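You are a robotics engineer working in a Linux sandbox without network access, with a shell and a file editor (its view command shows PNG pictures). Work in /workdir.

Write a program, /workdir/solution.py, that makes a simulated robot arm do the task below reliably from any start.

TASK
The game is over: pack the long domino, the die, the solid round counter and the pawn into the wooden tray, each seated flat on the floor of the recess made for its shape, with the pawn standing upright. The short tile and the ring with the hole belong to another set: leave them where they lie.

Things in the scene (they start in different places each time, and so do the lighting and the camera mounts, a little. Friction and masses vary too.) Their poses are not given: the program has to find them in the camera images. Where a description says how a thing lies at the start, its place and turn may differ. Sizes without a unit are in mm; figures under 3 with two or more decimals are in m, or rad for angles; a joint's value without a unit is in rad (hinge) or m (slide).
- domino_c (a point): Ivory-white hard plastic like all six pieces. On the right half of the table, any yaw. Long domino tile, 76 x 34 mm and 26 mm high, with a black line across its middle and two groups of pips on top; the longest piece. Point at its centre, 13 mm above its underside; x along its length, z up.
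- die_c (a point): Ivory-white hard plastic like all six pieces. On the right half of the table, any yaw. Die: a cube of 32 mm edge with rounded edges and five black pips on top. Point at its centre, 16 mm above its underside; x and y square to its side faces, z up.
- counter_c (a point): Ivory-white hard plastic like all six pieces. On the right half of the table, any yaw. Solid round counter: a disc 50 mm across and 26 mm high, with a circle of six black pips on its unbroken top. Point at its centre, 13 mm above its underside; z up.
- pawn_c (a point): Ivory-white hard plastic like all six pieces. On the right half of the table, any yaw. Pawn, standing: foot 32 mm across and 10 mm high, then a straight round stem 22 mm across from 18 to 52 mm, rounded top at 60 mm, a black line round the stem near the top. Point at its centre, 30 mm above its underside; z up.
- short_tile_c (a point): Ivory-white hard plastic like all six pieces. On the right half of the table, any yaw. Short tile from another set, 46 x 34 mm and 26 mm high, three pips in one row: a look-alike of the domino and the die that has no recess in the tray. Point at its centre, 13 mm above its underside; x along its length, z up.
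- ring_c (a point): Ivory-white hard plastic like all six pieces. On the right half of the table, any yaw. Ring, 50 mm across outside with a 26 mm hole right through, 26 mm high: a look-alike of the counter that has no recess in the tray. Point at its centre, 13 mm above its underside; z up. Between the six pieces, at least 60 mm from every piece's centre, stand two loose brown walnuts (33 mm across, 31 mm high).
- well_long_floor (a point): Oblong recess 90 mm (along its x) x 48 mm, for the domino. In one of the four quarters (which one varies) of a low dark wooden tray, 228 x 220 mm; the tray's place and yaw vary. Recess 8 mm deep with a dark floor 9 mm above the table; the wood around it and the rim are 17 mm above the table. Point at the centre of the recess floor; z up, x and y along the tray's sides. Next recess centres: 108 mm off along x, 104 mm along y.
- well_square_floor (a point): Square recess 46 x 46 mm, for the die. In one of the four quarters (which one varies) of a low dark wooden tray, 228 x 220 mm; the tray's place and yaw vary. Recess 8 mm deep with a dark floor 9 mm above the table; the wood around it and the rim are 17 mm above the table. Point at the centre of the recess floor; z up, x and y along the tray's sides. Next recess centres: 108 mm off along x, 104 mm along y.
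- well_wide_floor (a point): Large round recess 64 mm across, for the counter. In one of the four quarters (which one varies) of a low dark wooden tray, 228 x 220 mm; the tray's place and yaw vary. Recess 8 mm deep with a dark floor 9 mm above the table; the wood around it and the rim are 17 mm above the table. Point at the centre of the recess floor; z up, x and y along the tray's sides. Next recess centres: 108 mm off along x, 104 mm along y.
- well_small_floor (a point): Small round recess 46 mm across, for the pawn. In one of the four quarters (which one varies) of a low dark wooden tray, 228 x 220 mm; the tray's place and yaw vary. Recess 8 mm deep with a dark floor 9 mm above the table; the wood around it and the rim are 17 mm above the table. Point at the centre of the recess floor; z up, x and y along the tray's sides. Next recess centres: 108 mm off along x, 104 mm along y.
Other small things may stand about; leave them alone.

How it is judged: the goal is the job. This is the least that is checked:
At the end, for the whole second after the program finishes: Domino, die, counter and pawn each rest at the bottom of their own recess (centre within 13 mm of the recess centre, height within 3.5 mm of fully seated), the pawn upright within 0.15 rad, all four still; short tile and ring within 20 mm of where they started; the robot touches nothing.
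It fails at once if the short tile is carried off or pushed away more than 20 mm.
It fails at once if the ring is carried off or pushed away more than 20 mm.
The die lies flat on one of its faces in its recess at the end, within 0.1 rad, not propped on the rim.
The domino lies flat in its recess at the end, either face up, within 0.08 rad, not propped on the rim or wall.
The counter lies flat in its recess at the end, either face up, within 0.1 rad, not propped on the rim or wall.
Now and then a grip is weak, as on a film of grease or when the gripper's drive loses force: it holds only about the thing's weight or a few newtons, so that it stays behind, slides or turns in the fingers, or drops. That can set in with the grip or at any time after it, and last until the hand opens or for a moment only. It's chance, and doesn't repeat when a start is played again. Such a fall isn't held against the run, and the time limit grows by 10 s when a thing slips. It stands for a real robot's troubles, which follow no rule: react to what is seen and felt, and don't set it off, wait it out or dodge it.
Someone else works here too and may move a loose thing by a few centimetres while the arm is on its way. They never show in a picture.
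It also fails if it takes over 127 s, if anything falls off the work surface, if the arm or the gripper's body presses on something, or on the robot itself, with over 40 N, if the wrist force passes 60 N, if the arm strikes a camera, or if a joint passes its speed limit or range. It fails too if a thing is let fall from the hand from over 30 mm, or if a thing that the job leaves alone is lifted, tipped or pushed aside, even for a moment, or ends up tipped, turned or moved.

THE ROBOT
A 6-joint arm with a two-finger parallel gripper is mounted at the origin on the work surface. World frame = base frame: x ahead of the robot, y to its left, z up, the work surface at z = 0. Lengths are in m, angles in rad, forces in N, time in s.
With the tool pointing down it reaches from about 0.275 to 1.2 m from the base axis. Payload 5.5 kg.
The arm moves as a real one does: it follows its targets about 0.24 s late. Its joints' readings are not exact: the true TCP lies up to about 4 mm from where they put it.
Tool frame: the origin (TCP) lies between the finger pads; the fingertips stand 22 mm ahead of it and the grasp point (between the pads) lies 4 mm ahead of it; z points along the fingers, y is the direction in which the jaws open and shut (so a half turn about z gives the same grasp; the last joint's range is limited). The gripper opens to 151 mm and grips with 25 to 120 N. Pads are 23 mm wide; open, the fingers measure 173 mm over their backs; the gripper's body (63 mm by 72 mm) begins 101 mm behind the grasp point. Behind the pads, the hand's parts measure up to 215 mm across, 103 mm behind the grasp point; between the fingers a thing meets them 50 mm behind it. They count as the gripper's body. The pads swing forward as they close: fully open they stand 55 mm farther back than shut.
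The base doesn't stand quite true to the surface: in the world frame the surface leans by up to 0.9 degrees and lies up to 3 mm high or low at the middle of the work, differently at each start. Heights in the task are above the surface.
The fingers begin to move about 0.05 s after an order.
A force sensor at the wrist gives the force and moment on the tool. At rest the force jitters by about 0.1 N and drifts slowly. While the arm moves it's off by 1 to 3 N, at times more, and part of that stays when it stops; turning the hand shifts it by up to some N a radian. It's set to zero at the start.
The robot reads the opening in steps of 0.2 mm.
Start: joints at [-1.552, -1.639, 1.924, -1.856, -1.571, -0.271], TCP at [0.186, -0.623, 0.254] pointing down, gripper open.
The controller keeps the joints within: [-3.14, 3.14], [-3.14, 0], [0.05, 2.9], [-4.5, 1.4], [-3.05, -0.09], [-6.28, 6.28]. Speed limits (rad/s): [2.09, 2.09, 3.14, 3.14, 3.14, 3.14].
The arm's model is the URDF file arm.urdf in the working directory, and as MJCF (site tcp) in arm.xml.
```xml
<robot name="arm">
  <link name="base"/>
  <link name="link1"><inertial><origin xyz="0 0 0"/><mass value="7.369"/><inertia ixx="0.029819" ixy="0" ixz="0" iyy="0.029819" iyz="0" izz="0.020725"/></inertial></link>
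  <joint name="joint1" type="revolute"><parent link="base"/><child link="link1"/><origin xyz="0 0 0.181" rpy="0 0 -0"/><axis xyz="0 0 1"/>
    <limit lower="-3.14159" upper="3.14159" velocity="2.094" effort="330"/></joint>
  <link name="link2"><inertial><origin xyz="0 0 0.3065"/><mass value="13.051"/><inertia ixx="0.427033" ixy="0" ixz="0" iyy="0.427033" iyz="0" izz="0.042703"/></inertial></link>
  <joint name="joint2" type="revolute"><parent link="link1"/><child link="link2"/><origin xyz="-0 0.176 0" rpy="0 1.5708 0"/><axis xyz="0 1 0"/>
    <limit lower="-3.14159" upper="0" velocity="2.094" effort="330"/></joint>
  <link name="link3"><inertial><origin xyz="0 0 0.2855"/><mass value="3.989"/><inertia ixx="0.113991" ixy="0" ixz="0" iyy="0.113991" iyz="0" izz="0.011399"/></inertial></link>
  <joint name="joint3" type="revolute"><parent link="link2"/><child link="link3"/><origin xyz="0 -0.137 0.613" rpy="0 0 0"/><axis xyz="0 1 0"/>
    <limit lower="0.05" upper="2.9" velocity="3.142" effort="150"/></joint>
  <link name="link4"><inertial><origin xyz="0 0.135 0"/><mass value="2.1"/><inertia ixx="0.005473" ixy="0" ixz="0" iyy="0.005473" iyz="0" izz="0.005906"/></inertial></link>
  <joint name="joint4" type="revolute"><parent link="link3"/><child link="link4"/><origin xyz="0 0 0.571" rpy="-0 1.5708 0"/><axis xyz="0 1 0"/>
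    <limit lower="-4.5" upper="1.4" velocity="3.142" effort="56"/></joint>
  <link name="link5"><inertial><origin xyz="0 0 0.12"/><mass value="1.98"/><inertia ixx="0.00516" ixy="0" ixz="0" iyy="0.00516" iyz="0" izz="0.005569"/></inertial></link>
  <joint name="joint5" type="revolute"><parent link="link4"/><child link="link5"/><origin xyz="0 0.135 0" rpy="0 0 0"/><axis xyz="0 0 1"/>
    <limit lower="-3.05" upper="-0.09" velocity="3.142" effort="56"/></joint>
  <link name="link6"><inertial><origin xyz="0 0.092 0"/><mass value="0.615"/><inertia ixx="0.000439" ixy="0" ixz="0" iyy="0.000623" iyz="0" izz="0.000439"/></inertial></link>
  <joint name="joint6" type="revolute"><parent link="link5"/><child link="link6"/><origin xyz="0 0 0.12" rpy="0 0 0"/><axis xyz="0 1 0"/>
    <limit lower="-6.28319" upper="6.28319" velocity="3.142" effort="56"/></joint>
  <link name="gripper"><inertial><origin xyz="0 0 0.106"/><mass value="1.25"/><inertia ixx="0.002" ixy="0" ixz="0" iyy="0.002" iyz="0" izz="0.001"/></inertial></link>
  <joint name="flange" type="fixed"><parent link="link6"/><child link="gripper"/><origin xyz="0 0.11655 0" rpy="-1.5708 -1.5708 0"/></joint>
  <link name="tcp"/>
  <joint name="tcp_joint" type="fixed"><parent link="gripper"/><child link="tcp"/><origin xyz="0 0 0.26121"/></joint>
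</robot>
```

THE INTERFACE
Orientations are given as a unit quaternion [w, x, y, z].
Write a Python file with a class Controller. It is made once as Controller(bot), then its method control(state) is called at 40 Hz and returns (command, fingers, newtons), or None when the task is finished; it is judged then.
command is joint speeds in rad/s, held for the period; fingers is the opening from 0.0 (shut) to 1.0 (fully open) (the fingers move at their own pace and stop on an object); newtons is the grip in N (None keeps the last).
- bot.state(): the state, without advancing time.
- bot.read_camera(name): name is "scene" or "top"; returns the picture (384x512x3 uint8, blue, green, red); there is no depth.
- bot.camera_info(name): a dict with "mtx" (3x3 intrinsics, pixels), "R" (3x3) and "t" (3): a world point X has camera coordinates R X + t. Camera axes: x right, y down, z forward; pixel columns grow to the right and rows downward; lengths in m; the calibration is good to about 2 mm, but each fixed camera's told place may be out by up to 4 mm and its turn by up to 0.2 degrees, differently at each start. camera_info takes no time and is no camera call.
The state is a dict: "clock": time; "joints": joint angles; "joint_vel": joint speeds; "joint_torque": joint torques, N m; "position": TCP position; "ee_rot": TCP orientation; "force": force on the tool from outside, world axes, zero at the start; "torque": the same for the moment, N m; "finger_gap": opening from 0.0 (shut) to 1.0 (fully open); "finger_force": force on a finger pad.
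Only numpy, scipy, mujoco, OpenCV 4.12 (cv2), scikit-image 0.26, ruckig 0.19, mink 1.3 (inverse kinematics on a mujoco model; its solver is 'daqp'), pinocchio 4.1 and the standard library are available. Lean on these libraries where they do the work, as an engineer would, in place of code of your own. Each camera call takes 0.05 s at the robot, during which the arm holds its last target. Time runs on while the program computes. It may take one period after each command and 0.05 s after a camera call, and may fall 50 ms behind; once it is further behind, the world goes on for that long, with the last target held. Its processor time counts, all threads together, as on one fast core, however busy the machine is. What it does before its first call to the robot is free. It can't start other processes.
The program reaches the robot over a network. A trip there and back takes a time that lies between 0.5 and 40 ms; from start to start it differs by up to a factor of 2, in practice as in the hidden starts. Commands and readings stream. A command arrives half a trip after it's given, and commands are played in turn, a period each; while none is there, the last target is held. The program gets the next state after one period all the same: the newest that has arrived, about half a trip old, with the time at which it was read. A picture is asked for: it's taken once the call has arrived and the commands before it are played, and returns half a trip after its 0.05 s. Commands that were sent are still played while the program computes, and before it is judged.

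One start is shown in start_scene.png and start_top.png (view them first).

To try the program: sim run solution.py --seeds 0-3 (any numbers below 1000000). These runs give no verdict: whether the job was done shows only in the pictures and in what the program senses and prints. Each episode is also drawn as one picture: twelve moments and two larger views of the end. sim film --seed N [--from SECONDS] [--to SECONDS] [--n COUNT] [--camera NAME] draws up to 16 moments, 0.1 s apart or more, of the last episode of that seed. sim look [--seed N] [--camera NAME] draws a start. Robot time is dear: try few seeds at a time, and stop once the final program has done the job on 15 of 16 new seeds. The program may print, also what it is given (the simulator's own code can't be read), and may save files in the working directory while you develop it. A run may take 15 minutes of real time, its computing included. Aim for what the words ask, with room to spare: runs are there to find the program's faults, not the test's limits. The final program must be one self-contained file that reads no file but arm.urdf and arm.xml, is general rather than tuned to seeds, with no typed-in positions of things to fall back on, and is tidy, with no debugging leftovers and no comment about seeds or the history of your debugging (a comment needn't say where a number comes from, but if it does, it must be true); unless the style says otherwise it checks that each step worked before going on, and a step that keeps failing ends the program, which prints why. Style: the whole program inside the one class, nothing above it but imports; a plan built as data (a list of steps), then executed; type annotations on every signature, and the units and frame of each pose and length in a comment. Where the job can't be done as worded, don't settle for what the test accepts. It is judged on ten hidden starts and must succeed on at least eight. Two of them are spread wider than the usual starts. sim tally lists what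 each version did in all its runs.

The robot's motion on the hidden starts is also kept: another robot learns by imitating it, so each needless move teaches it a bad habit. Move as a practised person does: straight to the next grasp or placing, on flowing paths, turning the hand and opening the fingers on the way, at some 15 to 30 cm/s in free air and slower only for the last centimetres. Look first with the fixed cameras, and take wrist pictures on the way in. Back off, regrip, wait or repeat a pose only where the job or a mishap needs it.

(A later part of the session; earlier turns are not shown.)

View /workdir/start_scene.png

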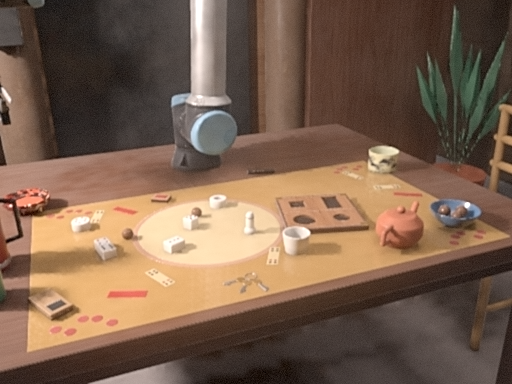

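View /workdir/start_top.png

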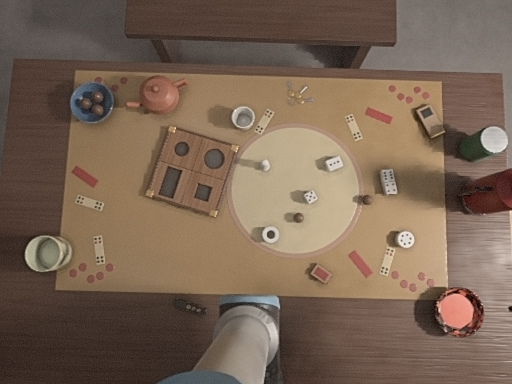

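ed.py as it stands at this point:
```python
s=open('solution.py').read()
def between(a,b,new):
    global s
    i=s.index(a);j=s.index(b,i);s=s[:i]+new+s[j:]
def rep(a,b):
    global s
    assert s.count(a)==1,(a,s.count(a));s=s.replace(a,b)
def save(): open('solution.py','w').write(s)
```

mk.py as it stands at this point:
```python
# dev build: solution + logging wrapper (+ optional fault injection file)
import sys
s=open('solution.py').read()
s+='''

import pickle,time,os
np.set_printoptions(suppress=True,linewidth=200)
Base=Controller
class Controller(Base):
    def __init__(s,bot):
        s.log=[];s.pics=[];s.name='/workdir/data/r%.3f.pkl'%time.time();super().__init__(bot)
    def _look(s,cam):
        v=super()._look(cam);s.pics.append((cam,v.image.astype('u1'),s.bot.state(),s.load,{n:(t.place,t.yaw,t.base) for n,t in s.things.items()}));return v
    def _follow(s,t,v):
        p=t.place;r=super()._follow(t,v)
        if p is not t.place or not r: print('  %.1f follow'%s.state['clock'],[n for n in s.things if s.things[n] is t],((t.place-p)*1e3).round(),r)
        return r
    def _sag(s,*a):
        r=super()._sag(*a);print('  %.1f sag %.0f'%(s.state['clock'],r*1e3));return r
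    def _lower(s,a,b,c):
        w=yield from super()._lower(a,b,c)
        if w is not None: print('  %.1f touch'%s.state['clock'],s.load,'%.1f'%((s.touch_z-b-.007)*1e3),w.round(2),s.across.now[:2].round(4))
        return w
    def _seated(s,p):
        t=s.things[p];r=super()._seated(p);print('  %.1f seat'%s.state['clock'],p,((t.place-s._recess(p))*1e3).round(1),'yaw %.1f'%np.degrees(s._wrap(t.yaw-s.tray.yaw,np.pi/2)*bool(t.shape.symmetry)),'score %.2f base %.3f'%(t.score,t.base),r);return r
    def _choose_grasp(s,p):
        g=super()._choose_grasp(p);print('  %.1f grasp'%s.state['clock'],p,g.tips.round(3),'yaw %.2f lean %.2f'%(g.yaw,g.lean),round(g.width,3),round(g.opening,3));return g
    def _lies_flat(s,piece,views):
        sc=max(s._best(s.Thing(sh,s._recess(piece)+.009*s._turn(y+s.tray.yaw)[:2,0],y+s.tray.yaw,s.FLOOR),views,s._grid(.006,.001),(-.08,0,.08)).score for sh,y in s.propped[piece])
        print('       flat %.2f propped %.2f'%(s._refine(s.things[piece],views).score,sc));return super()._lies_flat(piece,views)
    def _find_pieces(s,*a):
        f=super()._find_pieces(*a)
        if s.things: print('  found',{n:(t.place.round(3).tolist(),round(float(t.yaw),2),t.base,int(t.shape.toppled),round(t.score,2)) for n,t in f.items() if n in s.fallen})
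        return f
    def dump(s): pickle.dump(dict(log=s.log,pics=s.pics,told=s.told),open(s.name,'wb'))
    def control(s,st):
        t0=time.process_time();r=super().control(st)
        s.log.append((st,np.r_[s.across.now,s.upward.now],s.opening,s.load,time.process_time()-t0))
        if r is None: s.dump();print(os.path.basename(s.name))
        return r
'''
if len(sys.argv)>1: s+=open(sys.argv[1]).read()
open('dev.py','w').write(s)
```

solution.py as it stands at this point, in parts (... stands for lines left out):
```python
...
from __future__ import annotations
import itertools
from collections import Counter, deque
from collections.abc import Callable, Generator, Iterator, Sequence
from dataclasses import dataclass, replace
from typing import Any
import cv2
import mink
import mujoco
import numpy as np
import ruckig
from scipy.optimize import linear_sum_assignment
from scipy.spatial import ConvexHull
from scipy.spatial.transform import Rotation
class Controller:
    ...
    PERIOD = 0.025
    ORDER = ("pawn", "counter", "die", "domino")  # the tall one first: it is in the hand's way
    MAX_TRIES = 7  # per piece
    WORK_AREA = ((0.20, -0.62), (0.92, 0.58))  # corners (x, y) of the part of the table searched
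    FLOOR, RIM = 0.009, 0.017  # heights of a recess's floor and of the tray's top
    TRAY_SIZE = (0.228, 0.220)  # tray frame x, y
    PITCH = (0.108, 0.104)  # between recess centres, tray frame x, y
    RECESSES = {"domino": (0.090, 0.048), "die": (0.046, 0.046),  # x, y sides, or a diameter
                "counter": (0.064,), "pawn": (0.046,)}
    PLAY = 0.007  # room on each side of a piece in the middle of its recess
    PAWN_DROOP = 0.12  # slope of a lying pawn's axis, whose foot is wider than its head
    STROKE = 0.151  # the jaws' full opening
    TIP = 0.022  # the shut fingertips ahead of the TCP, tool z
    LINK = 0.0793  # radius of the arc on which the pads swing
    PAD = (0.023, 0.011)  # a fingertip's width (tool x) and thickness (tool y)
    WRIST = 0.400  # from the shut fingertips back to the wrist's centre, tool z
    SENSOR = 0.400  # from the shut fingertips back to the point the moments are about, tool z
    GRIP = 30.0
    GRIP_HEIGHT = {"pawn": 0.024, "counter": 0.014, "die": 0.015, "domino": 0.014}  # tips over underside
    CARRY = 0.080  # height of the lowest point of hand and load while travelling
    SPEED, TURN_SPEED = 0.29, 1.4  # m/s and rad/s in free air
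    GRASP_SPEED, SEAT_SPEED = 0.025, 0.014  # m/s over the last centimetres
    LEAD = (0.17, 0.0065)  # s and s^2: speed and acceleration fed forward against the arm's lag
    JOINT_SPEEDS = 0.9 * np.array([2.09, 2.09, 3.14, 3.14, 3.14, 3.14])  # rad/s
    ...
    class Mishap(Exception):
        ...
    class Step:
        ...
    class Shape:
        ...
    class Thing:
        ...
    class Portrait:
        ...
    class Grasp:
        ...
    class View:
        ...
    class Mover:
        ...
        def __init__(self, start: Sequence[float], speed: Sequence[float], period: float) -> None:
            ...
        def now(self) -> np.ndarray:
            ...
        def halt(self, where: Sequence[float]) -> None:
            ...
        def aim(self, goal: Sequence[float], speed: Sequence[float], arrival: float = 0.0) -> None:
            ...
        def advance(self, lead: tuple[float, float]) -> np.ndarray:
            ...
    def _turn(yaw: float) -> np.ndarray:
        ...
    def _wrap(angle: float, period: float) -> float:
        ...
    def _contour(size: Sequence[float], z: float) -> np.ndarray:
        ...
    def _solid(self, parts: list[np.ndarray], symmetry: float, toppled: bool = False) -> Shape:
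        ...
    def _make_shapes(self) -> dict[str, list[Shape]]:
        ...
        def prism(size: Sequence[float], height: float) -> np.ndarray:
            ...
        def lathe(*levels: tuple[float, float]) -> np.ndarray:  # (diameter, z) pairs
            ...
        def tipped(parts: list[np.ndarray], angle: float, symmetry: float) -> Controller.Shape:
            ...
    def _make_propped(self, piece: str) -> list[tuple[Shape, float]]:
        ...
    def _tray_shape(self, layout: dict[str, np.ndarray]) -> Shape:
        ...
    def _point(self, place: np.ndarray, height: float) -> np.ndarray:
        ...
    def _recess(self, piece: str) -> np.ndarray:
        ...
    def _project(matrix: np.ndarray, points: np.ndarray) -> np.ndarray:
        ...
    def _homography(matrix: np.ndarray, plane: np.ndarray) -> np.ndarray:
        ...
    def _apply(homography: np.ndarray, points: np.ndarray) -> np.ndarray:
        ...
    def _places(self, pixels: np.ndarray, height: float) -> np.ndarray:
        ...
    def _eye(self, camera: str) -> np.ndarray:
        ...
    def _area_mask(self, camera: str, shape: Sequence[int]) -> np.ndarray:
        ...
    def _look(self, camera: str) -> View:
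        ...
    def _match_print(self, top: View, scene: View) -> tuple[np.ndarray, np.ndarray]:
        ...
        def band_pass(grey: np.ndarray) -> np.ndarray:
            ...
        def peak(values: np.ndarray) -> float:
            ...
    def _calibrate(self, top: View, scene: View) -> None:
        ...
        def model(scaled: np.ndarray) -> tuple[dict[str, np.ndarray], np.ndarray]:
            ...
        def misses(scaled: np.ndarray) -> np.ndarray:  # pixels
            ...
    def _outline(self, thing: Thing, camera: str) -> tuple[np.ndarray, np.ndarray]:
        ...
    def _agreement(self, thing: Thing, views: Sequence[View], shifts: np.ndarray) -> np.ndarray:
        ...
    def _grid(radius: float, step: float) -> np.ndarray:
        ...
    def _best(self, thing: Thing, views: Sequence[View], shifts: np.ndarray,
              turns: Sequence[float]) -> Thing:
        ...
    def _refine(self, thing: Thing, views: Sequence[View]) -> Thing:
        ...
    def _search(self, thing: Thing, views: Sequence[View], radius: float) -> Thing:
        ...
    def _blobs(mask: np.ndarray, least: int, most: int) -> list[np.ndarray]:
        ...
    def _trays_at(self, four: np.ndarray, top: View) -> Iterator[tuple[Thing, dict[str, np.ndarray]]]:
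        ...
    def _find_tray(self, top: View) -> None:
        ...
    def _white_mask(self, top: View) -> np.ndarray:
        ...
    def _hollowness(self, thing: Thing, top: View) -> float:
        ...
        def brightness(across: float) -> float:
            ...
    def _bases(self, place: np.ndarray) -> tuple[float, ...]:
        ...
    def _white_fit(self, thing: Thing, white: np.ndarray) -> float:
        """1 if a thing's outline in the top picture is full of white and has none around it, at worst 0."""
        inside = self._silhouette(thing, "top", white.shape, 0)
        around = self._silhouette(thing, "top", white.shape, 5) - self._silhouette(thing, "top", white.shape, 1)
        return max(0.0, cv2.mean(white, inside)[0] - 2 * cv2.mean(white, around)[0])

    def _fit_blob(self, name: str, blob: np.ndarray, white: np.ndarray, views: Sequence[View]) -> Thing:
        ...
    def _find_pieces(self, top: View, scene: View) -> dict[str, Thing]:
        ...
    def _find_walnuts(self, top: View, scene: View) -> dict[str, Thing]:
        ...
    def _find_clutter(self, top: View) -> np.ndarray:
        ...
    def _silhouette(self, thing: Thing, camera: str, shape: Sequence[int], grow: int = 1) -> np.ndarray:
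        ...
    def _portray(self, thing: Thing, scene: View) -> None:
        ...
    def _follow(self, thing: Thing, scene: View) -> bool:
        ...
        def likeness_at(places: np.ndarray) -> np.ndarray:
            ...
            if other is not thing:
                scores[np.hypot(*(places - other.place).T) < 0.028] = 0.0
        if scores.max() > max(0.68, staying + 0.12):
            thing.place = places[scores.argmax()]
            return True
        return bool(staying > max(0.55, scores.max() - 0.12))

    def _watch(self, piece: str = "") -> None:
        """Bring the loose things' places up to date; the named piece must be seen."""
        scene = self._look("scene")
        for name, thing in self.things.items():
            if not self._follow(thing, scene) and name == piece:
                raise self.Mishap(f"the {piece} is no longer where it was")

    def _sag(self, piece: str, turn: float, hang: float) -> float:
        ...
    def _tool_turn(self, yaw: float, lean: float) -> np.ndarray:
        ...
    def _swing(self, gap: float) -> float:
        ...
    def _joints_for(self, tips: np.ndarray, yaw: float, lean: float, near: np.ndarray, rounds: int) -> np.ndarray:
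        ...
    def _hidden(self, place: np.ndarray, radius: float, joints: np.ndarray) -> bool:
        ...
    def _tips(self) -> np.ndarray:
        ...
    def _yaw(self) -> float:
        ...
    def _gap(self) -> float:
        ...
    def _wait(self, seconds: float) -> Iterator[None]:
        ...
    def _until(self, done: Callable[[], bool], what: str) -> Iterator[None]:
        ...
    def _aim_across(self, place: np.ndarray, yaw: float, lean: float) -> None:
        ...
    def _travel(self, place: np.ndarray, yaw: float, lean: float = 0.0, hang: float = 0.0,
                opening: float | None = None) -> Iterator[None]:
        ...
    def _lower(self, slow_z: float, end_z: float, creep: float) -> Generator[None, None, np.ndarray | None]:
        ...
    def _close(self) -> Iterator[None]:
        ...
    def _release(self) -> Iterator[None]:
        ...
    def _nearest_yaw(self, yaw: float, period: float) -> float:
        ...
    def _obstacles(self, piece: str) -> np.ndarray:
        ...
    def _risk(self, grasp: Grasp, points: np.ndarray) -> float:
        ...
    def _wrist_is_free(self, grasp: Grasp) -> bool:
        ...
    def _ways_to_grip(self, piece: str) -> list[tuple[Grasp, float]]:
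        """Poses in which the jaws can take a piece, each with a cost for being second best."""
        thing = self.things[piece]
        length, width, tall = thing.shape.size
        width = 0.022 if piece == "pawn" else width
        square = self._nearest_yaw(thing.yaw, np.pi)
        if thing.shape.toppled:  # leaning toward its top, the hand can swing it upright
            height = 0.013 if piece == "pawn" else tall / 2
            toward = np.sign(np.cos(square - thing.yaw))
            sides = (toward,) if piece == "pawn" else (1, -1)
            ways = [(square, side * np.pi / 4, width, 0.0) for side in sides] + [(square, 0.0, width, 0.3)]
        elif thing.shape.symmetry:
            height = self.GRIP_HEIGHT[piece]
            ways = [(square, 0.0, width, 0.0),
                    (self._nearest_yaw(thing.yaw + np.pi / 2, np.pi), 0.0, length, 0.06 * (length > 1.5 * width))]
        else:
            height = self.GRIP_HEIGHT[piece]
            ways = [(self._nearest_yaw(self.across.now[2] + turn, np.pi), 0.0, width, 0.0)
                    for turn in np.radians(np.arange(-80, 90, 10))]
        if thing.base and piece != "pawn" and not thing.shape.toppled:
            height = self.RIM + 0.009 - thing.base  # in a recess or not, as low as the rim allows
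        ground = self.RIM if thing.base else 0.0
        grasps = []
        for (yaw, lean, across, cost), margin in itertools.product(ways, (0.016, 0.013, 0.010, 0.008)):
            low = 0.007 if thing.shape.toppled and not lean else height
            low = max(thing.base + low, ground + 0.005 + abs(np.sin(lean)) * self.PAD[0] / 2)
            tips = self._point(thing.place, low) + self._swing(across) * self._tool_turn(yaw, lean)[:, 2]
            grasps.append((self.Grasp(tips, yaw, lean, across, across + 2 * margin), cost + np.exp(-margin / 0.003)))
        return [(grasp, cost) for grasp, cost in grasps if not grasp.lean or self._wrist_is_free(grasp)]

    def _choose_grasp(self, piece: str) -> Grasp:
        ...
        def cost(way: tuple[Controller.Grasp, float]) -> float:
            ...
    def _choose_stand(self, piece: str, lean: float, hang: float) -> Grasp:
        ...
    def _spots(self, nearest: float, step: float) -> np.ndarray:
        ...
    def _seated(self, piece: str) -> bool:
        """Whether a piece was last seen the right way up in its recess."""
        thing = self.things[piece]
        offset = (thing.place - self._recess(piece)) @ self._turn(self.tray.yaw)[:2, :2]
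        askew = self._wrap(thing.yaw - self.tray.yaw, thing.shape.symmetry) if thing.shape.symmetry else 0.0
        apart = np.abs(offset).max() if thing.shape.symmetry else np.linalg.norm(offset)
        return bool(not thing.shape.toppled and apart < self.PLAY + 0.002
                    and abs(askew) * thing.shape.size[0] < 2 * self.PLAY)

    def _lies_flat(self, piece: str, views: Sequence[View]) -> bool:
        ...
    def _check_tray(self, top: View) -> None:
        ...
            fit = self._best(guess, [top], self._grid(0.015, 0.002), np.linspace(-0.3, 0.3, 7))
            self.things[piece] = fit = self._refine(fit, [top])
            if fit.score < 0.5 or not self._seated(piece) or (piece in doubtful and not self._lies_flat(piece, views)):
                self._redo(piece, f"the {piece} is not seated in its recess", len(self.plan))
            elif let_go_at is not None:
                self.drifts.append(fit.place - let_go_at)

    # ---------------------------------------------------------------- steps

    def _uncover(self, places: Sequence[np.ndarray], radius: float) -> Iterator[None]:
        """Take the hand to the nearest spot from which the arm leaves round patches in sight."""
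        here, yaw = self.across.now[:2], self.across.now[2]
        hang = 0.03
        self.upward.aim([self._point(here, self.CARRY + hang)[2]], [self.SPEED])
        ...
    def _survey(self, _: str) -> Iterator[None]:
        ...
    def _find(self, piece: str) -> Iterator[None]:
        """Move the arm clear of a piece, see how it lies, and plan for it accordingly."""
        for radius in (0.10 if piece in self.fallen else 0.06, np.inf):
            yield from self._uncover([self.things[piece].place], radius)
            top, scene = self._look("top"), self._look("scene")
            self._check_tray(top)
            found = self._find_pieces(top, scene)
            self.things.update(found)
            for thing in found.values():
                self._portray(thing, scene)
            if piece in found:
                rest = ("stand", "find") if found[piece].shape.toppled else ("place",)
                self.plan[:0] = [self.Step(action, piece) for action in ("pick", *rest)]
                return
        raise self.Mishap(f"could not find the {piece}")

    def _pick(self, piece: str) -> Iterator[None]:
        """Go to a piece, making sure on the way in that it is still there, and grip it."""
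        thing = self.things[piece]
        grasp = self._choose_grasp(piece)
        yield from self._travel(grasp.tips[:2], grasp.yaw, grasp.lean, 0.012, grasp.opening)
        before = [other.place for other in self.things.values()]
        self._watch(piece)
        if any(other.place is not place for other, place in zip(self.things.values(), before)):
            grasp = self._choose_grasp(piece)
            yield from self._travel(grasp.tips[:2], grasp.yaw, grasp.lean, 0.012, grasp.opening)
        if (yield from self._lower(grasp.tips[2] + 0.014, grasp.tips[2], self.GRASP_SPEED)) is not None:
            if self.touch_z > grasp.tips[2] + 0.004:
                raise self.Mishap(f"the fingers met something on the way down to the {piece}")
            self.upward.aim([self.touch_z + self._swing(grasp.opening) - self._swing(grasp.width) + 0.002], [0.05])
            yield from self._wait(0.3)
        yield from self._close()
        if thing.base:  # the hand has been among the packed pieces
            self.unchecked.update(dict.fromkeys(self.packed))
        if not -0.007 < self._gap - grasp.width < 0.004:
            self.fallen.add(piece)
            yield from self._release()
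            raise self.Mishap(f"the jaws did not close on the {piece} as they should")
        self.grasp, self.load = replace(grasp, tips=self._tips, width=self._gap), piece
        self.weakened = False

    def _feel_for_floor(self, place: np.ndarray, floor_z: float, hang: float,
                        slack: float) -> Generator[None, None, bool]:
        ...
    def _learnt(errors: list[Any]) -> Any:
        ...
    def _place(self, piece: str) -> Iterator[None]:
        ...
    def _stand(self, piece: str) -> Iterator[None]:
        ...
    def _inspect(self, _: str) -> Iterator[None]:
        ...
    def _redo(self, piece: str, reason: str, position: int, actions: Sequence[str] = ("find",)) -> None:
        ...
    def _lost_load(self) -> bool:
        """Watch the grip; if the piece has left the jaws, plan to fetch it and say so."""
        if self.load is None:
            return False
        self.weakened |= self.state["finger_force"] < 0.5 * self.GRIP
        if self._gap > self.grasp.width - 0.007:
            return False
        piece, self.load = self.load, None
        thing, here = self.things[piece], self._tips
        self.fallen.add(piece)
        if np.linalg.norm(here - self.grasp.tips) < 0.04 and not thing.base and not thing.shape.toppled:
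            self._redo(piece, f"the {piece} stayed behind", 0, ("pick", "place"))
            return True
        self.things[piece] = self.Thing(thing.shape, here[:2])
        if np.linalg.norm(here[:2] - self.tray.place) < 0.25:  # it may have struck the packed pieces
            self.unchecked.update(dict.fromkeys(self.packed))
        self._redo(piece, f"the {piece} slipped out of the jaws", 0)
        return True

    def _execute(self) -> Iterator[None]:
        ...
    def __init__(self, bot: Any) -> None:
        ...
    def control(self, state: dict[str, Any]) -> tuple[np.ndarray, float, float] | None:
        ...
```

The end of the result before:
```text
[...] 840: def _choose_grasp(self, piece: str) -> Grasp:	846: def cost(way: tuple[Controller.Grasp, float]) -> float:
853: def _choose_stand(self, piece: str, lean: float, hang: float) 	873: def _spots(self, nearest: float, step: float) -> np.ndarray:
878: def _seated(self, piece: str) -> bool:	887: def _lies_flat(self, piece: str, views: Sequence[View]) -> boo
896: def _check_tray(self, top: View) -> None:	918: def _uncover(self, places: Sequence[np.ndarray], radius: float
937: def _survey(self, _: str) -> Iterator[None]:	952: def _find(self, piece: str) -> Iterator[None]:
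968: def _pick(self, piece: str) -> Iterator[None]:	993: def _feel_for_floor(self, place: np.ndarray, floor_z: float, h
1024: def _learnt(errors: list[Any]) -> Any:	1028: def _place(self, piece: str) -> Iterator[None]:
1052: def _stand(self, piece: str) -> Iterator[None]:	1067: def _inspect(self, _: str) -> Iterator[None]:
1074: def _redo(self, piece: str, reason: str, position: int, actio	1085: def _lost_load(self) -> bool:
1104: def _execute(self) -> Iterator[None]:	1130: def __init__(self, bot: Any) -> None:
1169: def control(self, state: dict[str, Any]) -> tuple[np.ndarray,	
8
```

```bash
cd /workdir; python - <<'E'
from ed import *
between("    def _seated(","    # ---------------------------------------------------------------- steps",'''    def _in_recess(self, piece: str, top: View) -> bool:
        """Fit a piece, the right way up, to its recess in the top picture; whether it is there."""
        guess = self.Thing(self.shapes[piece][0], self._recess(piece), self.tray.yaw, self.FLOOR)
        fit = self._refine(self._best(guess, [top], self._grid(0.015, 0.002), np.linspace(-0.3, 0.3, 7)), [top])
        offset = (fit.place - guess.place) @ self._turn(self.tray.yaw)[:2, :2]
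        apart = np.abs(offset).max() if fit.shape.symmetry else np.linalg.norm(offset)
        askew = abs(fit.yaw - guess.yaw) * fit.shape.size[0] / 2
        if fit.score < 0.5 or max(apart, askew) > self.PLAY + 0.002:
            return False
        self.things[piece] = fit
        return True

    def _lies_flat(self, piece: str, views: Sequence[View]) -> bool:
        """Whether a piece looks more like one on its recess's floor than one leaning on the rim."""
        leaning = 0.3  # the least agreement that counts at all
        for shape, yaw in self.propped[piece]:
            yaw += self.tray.yaw
            guess = self.Thing(shape, self._recess(piece) + 0.009 * self._turn(yaw)[:2, 0], yaw, self.FLOOR)
            leaning = max(leaning, self._best(guess, views, self._grid(0.006, 0.001), (-0.08, 0.0, 0.08)).score)
        return self._refine(self.things[piece], views).score > leaning + 0.015

    def _check_tray(self, top: View) -> None:
        """Follow the tray, see that the pieces put into it are seated, and learn from their offsets."""
        joints = self.state["joints"]
        if not self._hidden(self.tray.place, 0.04, joints) and self._refine(self.tray, [top]).score < 0.35:
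            tray = self._best(self.tray, [top], self._grid(0.06, 0.003), np.linspace(-0.3, 0.3, 17))
            if tray.score > 0.4:
                self.tray = self._refine(self._refine(tray, [top]), [top])
        in_sight = [piece for piece in self.unchecked if not self._hidden(self._recess(piece), 0.045, joints)]
        doubtful = [piece for piece in in_sight if self.unchecked[piece] is None]
        views = [top, self._look("scene")] if doubtful else []
        for piece in in_sight:
            let_go_at = self.unchecked.pop(piece)
            if not self._in_recess(piece, top) or (piece in doubtful and not self._lies_flat(piece, views)):
                self._redo(piece, f"the {piece} is not seated in its recess", len(self.plan))
            elif piece not in doubtful:
                self.drifts.append(self.things[piece].place - let_go_at)

''')
rep('''            if piece in found:
                rest = ("stand", "find") if found[piece].shape.toppled else ("place",)
                self.plan[:0] = [self.Step(action, piece) for action in ("pick", *rest)]
                return
''','''            if piece not in found:
                continue
            if found[piece].shape.toppled:
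                self.plan[:0] = [self.Step(action, piece) for action in ("pick", "stand", "find")]
            elif self._in_recess(piece, top) and self._lies_flat(piece, [top, scene]):
                self.packed.add(piece)
            else:
                self.plan[:0] = [self.Step(action, piece) for action in ("pick", "place")]
            return
''')
between("        thing = self.things[piece]\n        grasp = self._choose_grasp(piece)","        if (yield from self._lower(grasp",'''        thing = self.things[piece]
        grasp = yield from self._approach(piece)
        if self._watch(piece):
            grasp = yield from self._approach(piece)
''')
rep('''    def _pick(self, piece''','''    def _approach(self, piece: str) -> Generator[None, None, Grasp]:
        """Choose a grasp and bring the hand, opened for it, to the start of the way down."""
        grasp = self._choose_grasp(piece)
        yield from self._travel(grasp.tips[:2], grasp.yaw, grasp.lean, 0.012, grasp.opening)
        yield from self._until(lambda: self._gap > grasp.opening - 0.015, "opening the jaws")
        return grasp

    def _pick(self, piece''')
between("    def _watch(","    def _sag(",'''    def _watch(self, piece: str = "") -> bool:
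        """Bring the loose things' places up to date; True if one has moved. A named piece must be seen."""
        scene, moved = self._look("scene"), False
        for name, thing in self.things.items():
            before = thing.place
            if not self._follow(thing, scene) and name == piece:
                raise self.Mishap(f"the {piece} is no longer where it was")
            moved |= thing.place is not before
        return moved

''')
rep("np.linalg.norm(here - self.grasp.tips) < 0.04","np.linalg.norm(here - self.grasp.tips) < 0.06")
rep("- 2 * cv2.mean(white, around)[0]","- 3 * cv2.mean(white, around)[0]")
save()
m=open('mk.py').read()
i=m.index("    def _seated");j=m.index("    def _choose_grasp")
m=m[:i]+'''    def _in_recess(s,p,top):
        r=super()._in_recess(p,top);t=s.things[p];print('  %.1f seat'%s.state['clock'],p,((t.place-s._recess(p))*1e3).round(1),'yaw %.1f'%np.degrees(s._wrap(t.yaw-s.tray.yaw,np.pi/2)*bool(t.shape.symmetry)),'score %.2f'%t.score,r,s.weakened);return r
'''+m[j:]
open('mk.py','w').write(m)
E
OMP_NUM_THREADS=1 python t4.py | tail -2; python mk.py; sim run dev.py --seeds 14-19 | grep -v " grasp " | cut -c1-150
```

```text
clutter max [0.17 0.43 0.29 0.35 0.29 0.27] min score [0.24 0.46 0.33 0.4  0.39 0.44] min margin [0.14 0.13 0.11 0.12 0.11 0.25]
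[ 0.31036988 -0.49825097] [0.71874322 0.04664357]
seed 14: ran (33.67 s, 0.57 s of it while the program computed)
  peaks (forces smoothed over 0.04 s; joint_speed as a share of its limit): {'wrist_N': 17.61, 'joint_speed': 0.34}
  printed:
      6.5 sag -6
      8.6 touch pawn -3.8 [-3.18 -0.78 15.82 -0.34  1.41 -0.03] [0.5568 0.236 ]
      12.1 seat pawn [-3.3 -4. ] yaw 0.0 score 0.84 True False
      14.1 sag -2
      15.8 touch counter 0.9 [-5.42 -0.85 17.54 -0.39  2.29 -0.03] [0.6636 0.266 ]
      20.3 seat counter [-2.7  2. ] yaw 0.0 score 0.84 True False
      22.6 sag -2
      24.3 touch die -0.1 [-3.18 -0.41 15.64  0.1   1.17  0.01] [0.5864 0.1373]
      28.7 sag -2
      30.4 touch domino 1.6 [-3.99 -0.18 14.94  0.03  1.63  0.02] [0.691  0.1645]
      32.3 seat die [-2.3  2. ] yaw -2.6 score 0.71 True False
      32.3 seat domino [1.3 3.7] yaw 0.5 score 0.81 True False
    All four pieces are seated in the tray.
    r1799222193.102.pkl
seed 15: ran (34.42 s, 0.4 s of it while the program computed)
  peaks (forces smoothed over 0.04 s; joint_speed as a share of its limit): {'wrist_N': 19.98, 'joint_speed': 0.46}
  printed:
      6.8 sag 8
      9.3 touch pawn -0.7 [-3.41 -1.17 16.57 -0.42  1.35  0.  ] [0.5141 0.249 ]
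      13.1 seat pawn [-2.7 -3.3] yaw 0.0 score 0.81 True False
           flat 0.62 propped 0.43
      14.8 sag 4
      16.6 touch counter -0.7 [-4.53 -0.16 18.25  0.03  1.96 -0.01] [0.5842 0.1164]
      19.8 seat counter [-2.6 -0.7] yaw 0.0 score 0.84 True False
      21.3 sag 2
      23.1 touch die 0.2 [-4.03 -0.06 19.8   0.02  1.51 -0.01] [0.4835 0.1506]
      27.1 seat die [-0.6 -2. ] yaw 1.1 score 0.73 True False
      29.7 sag 2
      31.4 touch domino 0.4 [-2.92 -1.06 14.98  0.03  1.46  0.01] [0.6188 0.2166]
      33.1 seat domino [-2.  -0.3] yaw -1.5 score 0.75 True False
    All four pieces are seated in the tray.
    r1799222192.757.pkl
seed 16: ran (35.91 s, 0.49 s of it while the program computed)
  peaks (forces smoothed over 0.04 s; joint_speed as a share of its limit): {'wrist_N': 25.29, 'joint_speed': 0.31}; upsets: ['domino was moved 20 mm 
  printed:
      6.5 sag -4
      8.3 touch pawn -1.3 [-4.79 -0.85 18.99 -0.19  1.95  0.  ] [0.5461 0.1665]
      8.3 follow ['domino'] [18. -4.] True
      10.4 follow ['walnut 2'] [0. 0.] False
      12.2 seat pawn [-4.7 -2. ] yaw 0.0 score 0.87 True False
      14.9 sag 2
      16.7 touch counter -0.5 [-7.46 -2.43 24.54 -0.94  3.19 -0.02] [0.4528 0.2825]
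      21.3 seat counter [-1.3 -1. ] yaw 0.0 score 0.88 True False
      24.1 sag -2
      25.9 touch die 0.2 [-4.6  -1.25 17.26 -0.44  1.76  0.01] [0.5608 0.2717]
      29.5 seat die [-2.3 -1.3] yaw -3.1 score 0.67 True False
      31.2 sag 2
      32.9 touch domino 0.8 [-6.25  0.06 21.28 -0.19  2.5  -0.04] [0.4433 0.1799]
      34.5 seat domino [-0.6  1. ] yaw -0.5 score 0.84 True False
    All four pieces are seated in the tray.
    r1799222192.846.pkl
seed 17: ran (37.28 s, 0.47 s of it while the program computed)
  peaks (forces smoothed over 0.04 s; joint_speed as a share of its limit): {'wrist_N': 20.08, 'joint_speed': 0.35}
  printed:
      6.3 sag -2
      8.0 touch pawn 0.1 [-5.47 -0.97 19.93 -0.44  2.1  -0.02] [0.4793 0.1835]
      10.1 follow ['walnut 2'] [0. 0.] False
      11.8 seat pawn [-2.7 -2.7] yaw 0.0 score 0.83 True False
      14.4 sag 2
      16.2 touch counter 0.1 [-5.74 -1.85 20.14 -0.76  2.38 -0.03] [0.4912 0.2889]
      20.8 seat counter [-1.7 -0.6] yaw 0.0 score 0.85 True False
      23.8 sag -0
      25.5 touch die 0.8 [-3.99 -1.47 15.59 -0.5   1.5   0.01] [0.5994 0.2789]
      30.0 seat die [-2.4  1.3] yaw 1.1 score 0.66 True False
      32.5 sag -0
      34.3 touch domino 0.1 [-5.24 -0.67 18.06  0.05  1.81  0.01] [0.5902 0.175 ]
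      35.9 seat domino [2.7 1.3] yaw 0.0 score 0.79 True False
    All four pieces are seated in the tray.
    r1799222192.818.pkl
seed 18: ran (38.82 s, 0.43 s of it while the program computed)
  peaks (forces smoothed over 0.04 s; joint_speed as a share of its limit): {'wrist_N': 23.28, 'joint_speed': 0.38}; upsets: ['domino was moved 35 mm 
  printed:
      7.4 sag -2
      9.4 touch pawn -3.1 [-3.66 -2.3  16.82 -1.    1.52 -0.  ] [0.4589 0.4239]
      9.4 follow ['domino'] [31. 16.] True
      14.2 seat pawn [ 0.  -1.7] yaw 0.0 score 0.72 True False
      17.1 sag -0
      18.9 touch counter 0.2 [-6.93 -2.53 22.94 -1.1   2.7  -0.03] [0.4291 0.3255]
      23.6 seat counter [-0.3 -2. ] yaw 0.0 score 0.85 True False
      26.7 sag -6
      28.5 touch die -0.0 [-2.31 -1.26 15.74 -0.36  1.12  0.02] [0.5625 0.395 ]
      32.4 seat die [1.3 1.3] yaw -1.1 score 0.68 True False
      34.2 sag 4
      35.9 touch domino 1.2 [-6.12 -0.54 21.04 -0.52  2.4  -0.03] [0.5323 0.295 ]
      37.5 seat domino [-1.   0.3] yaw -1.1 score 0.73 True False
    All four pieces are seated in the tray.
    r1799222232.410.pkl
seed 19: ran (41.61 s, 0.54 s of it while the program computed)
  peaks (forces smoothed over 0.04 s; joint_speed as a share of its limit): {'wrist_N': 20.46, 'joint_speed': 0.34}
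  printed:
      7.2 sag -0
      9.6 touch pawn -4.8 [-1.15 -0.11  4.63 -0.11  0.37 -0.  ] [0.4365 0.416 ]
      13.6 seat pawn [ 0.  -5.3] yaw 0.0 score 0.79 True True
           flat 0.61 propped 0.48
    14.1 s: the counter stayed behind
      18.4 sag 4
      20.3 touch counter -0.9 [-4.03 -0.7  20.36 -0.56  2.06 -0.01] [0.5084 0.2844]
      24.2 seat counter [-2.3 -4.3] yaw 0.0 score 0.81 True False
      26.7 sag 2
      28.5 touch die 0.1 [-3.08 -1.76 18.01 -0.54  1.37 -0.02] [0.407  0.3199]
      33.3 seat die [3. 1.] yaw 3.1 score 0.69 True False
      36.7 sag 2
      38.4 touch domino 0.8 [-2.98 -0.8  15.65 -0.32  1.41  0.02] [0.5399 0.3863]
      40.2 seat domino [-1.4  0.7] yaw -2.0 score 0.68 True False
    All four pieces are seated in the tray.
    r1799222235.275.pkl
seed 14 drawn, picture: /workdir/pics/film_108_14.png
seed 15 drawn, picture: /workdir/pics/film_108_15.png
seed 16 drawn, picture: /workdir/pics/film_108_16.png
seed 17 drawn, picture: /workdir/pics/film_108_17.png
seed 18 drawn, picture: /workdir/pics/film_108_18.png
seed 19 drawn, picture: /workdir/pics/film_108_19.png
6 run
```

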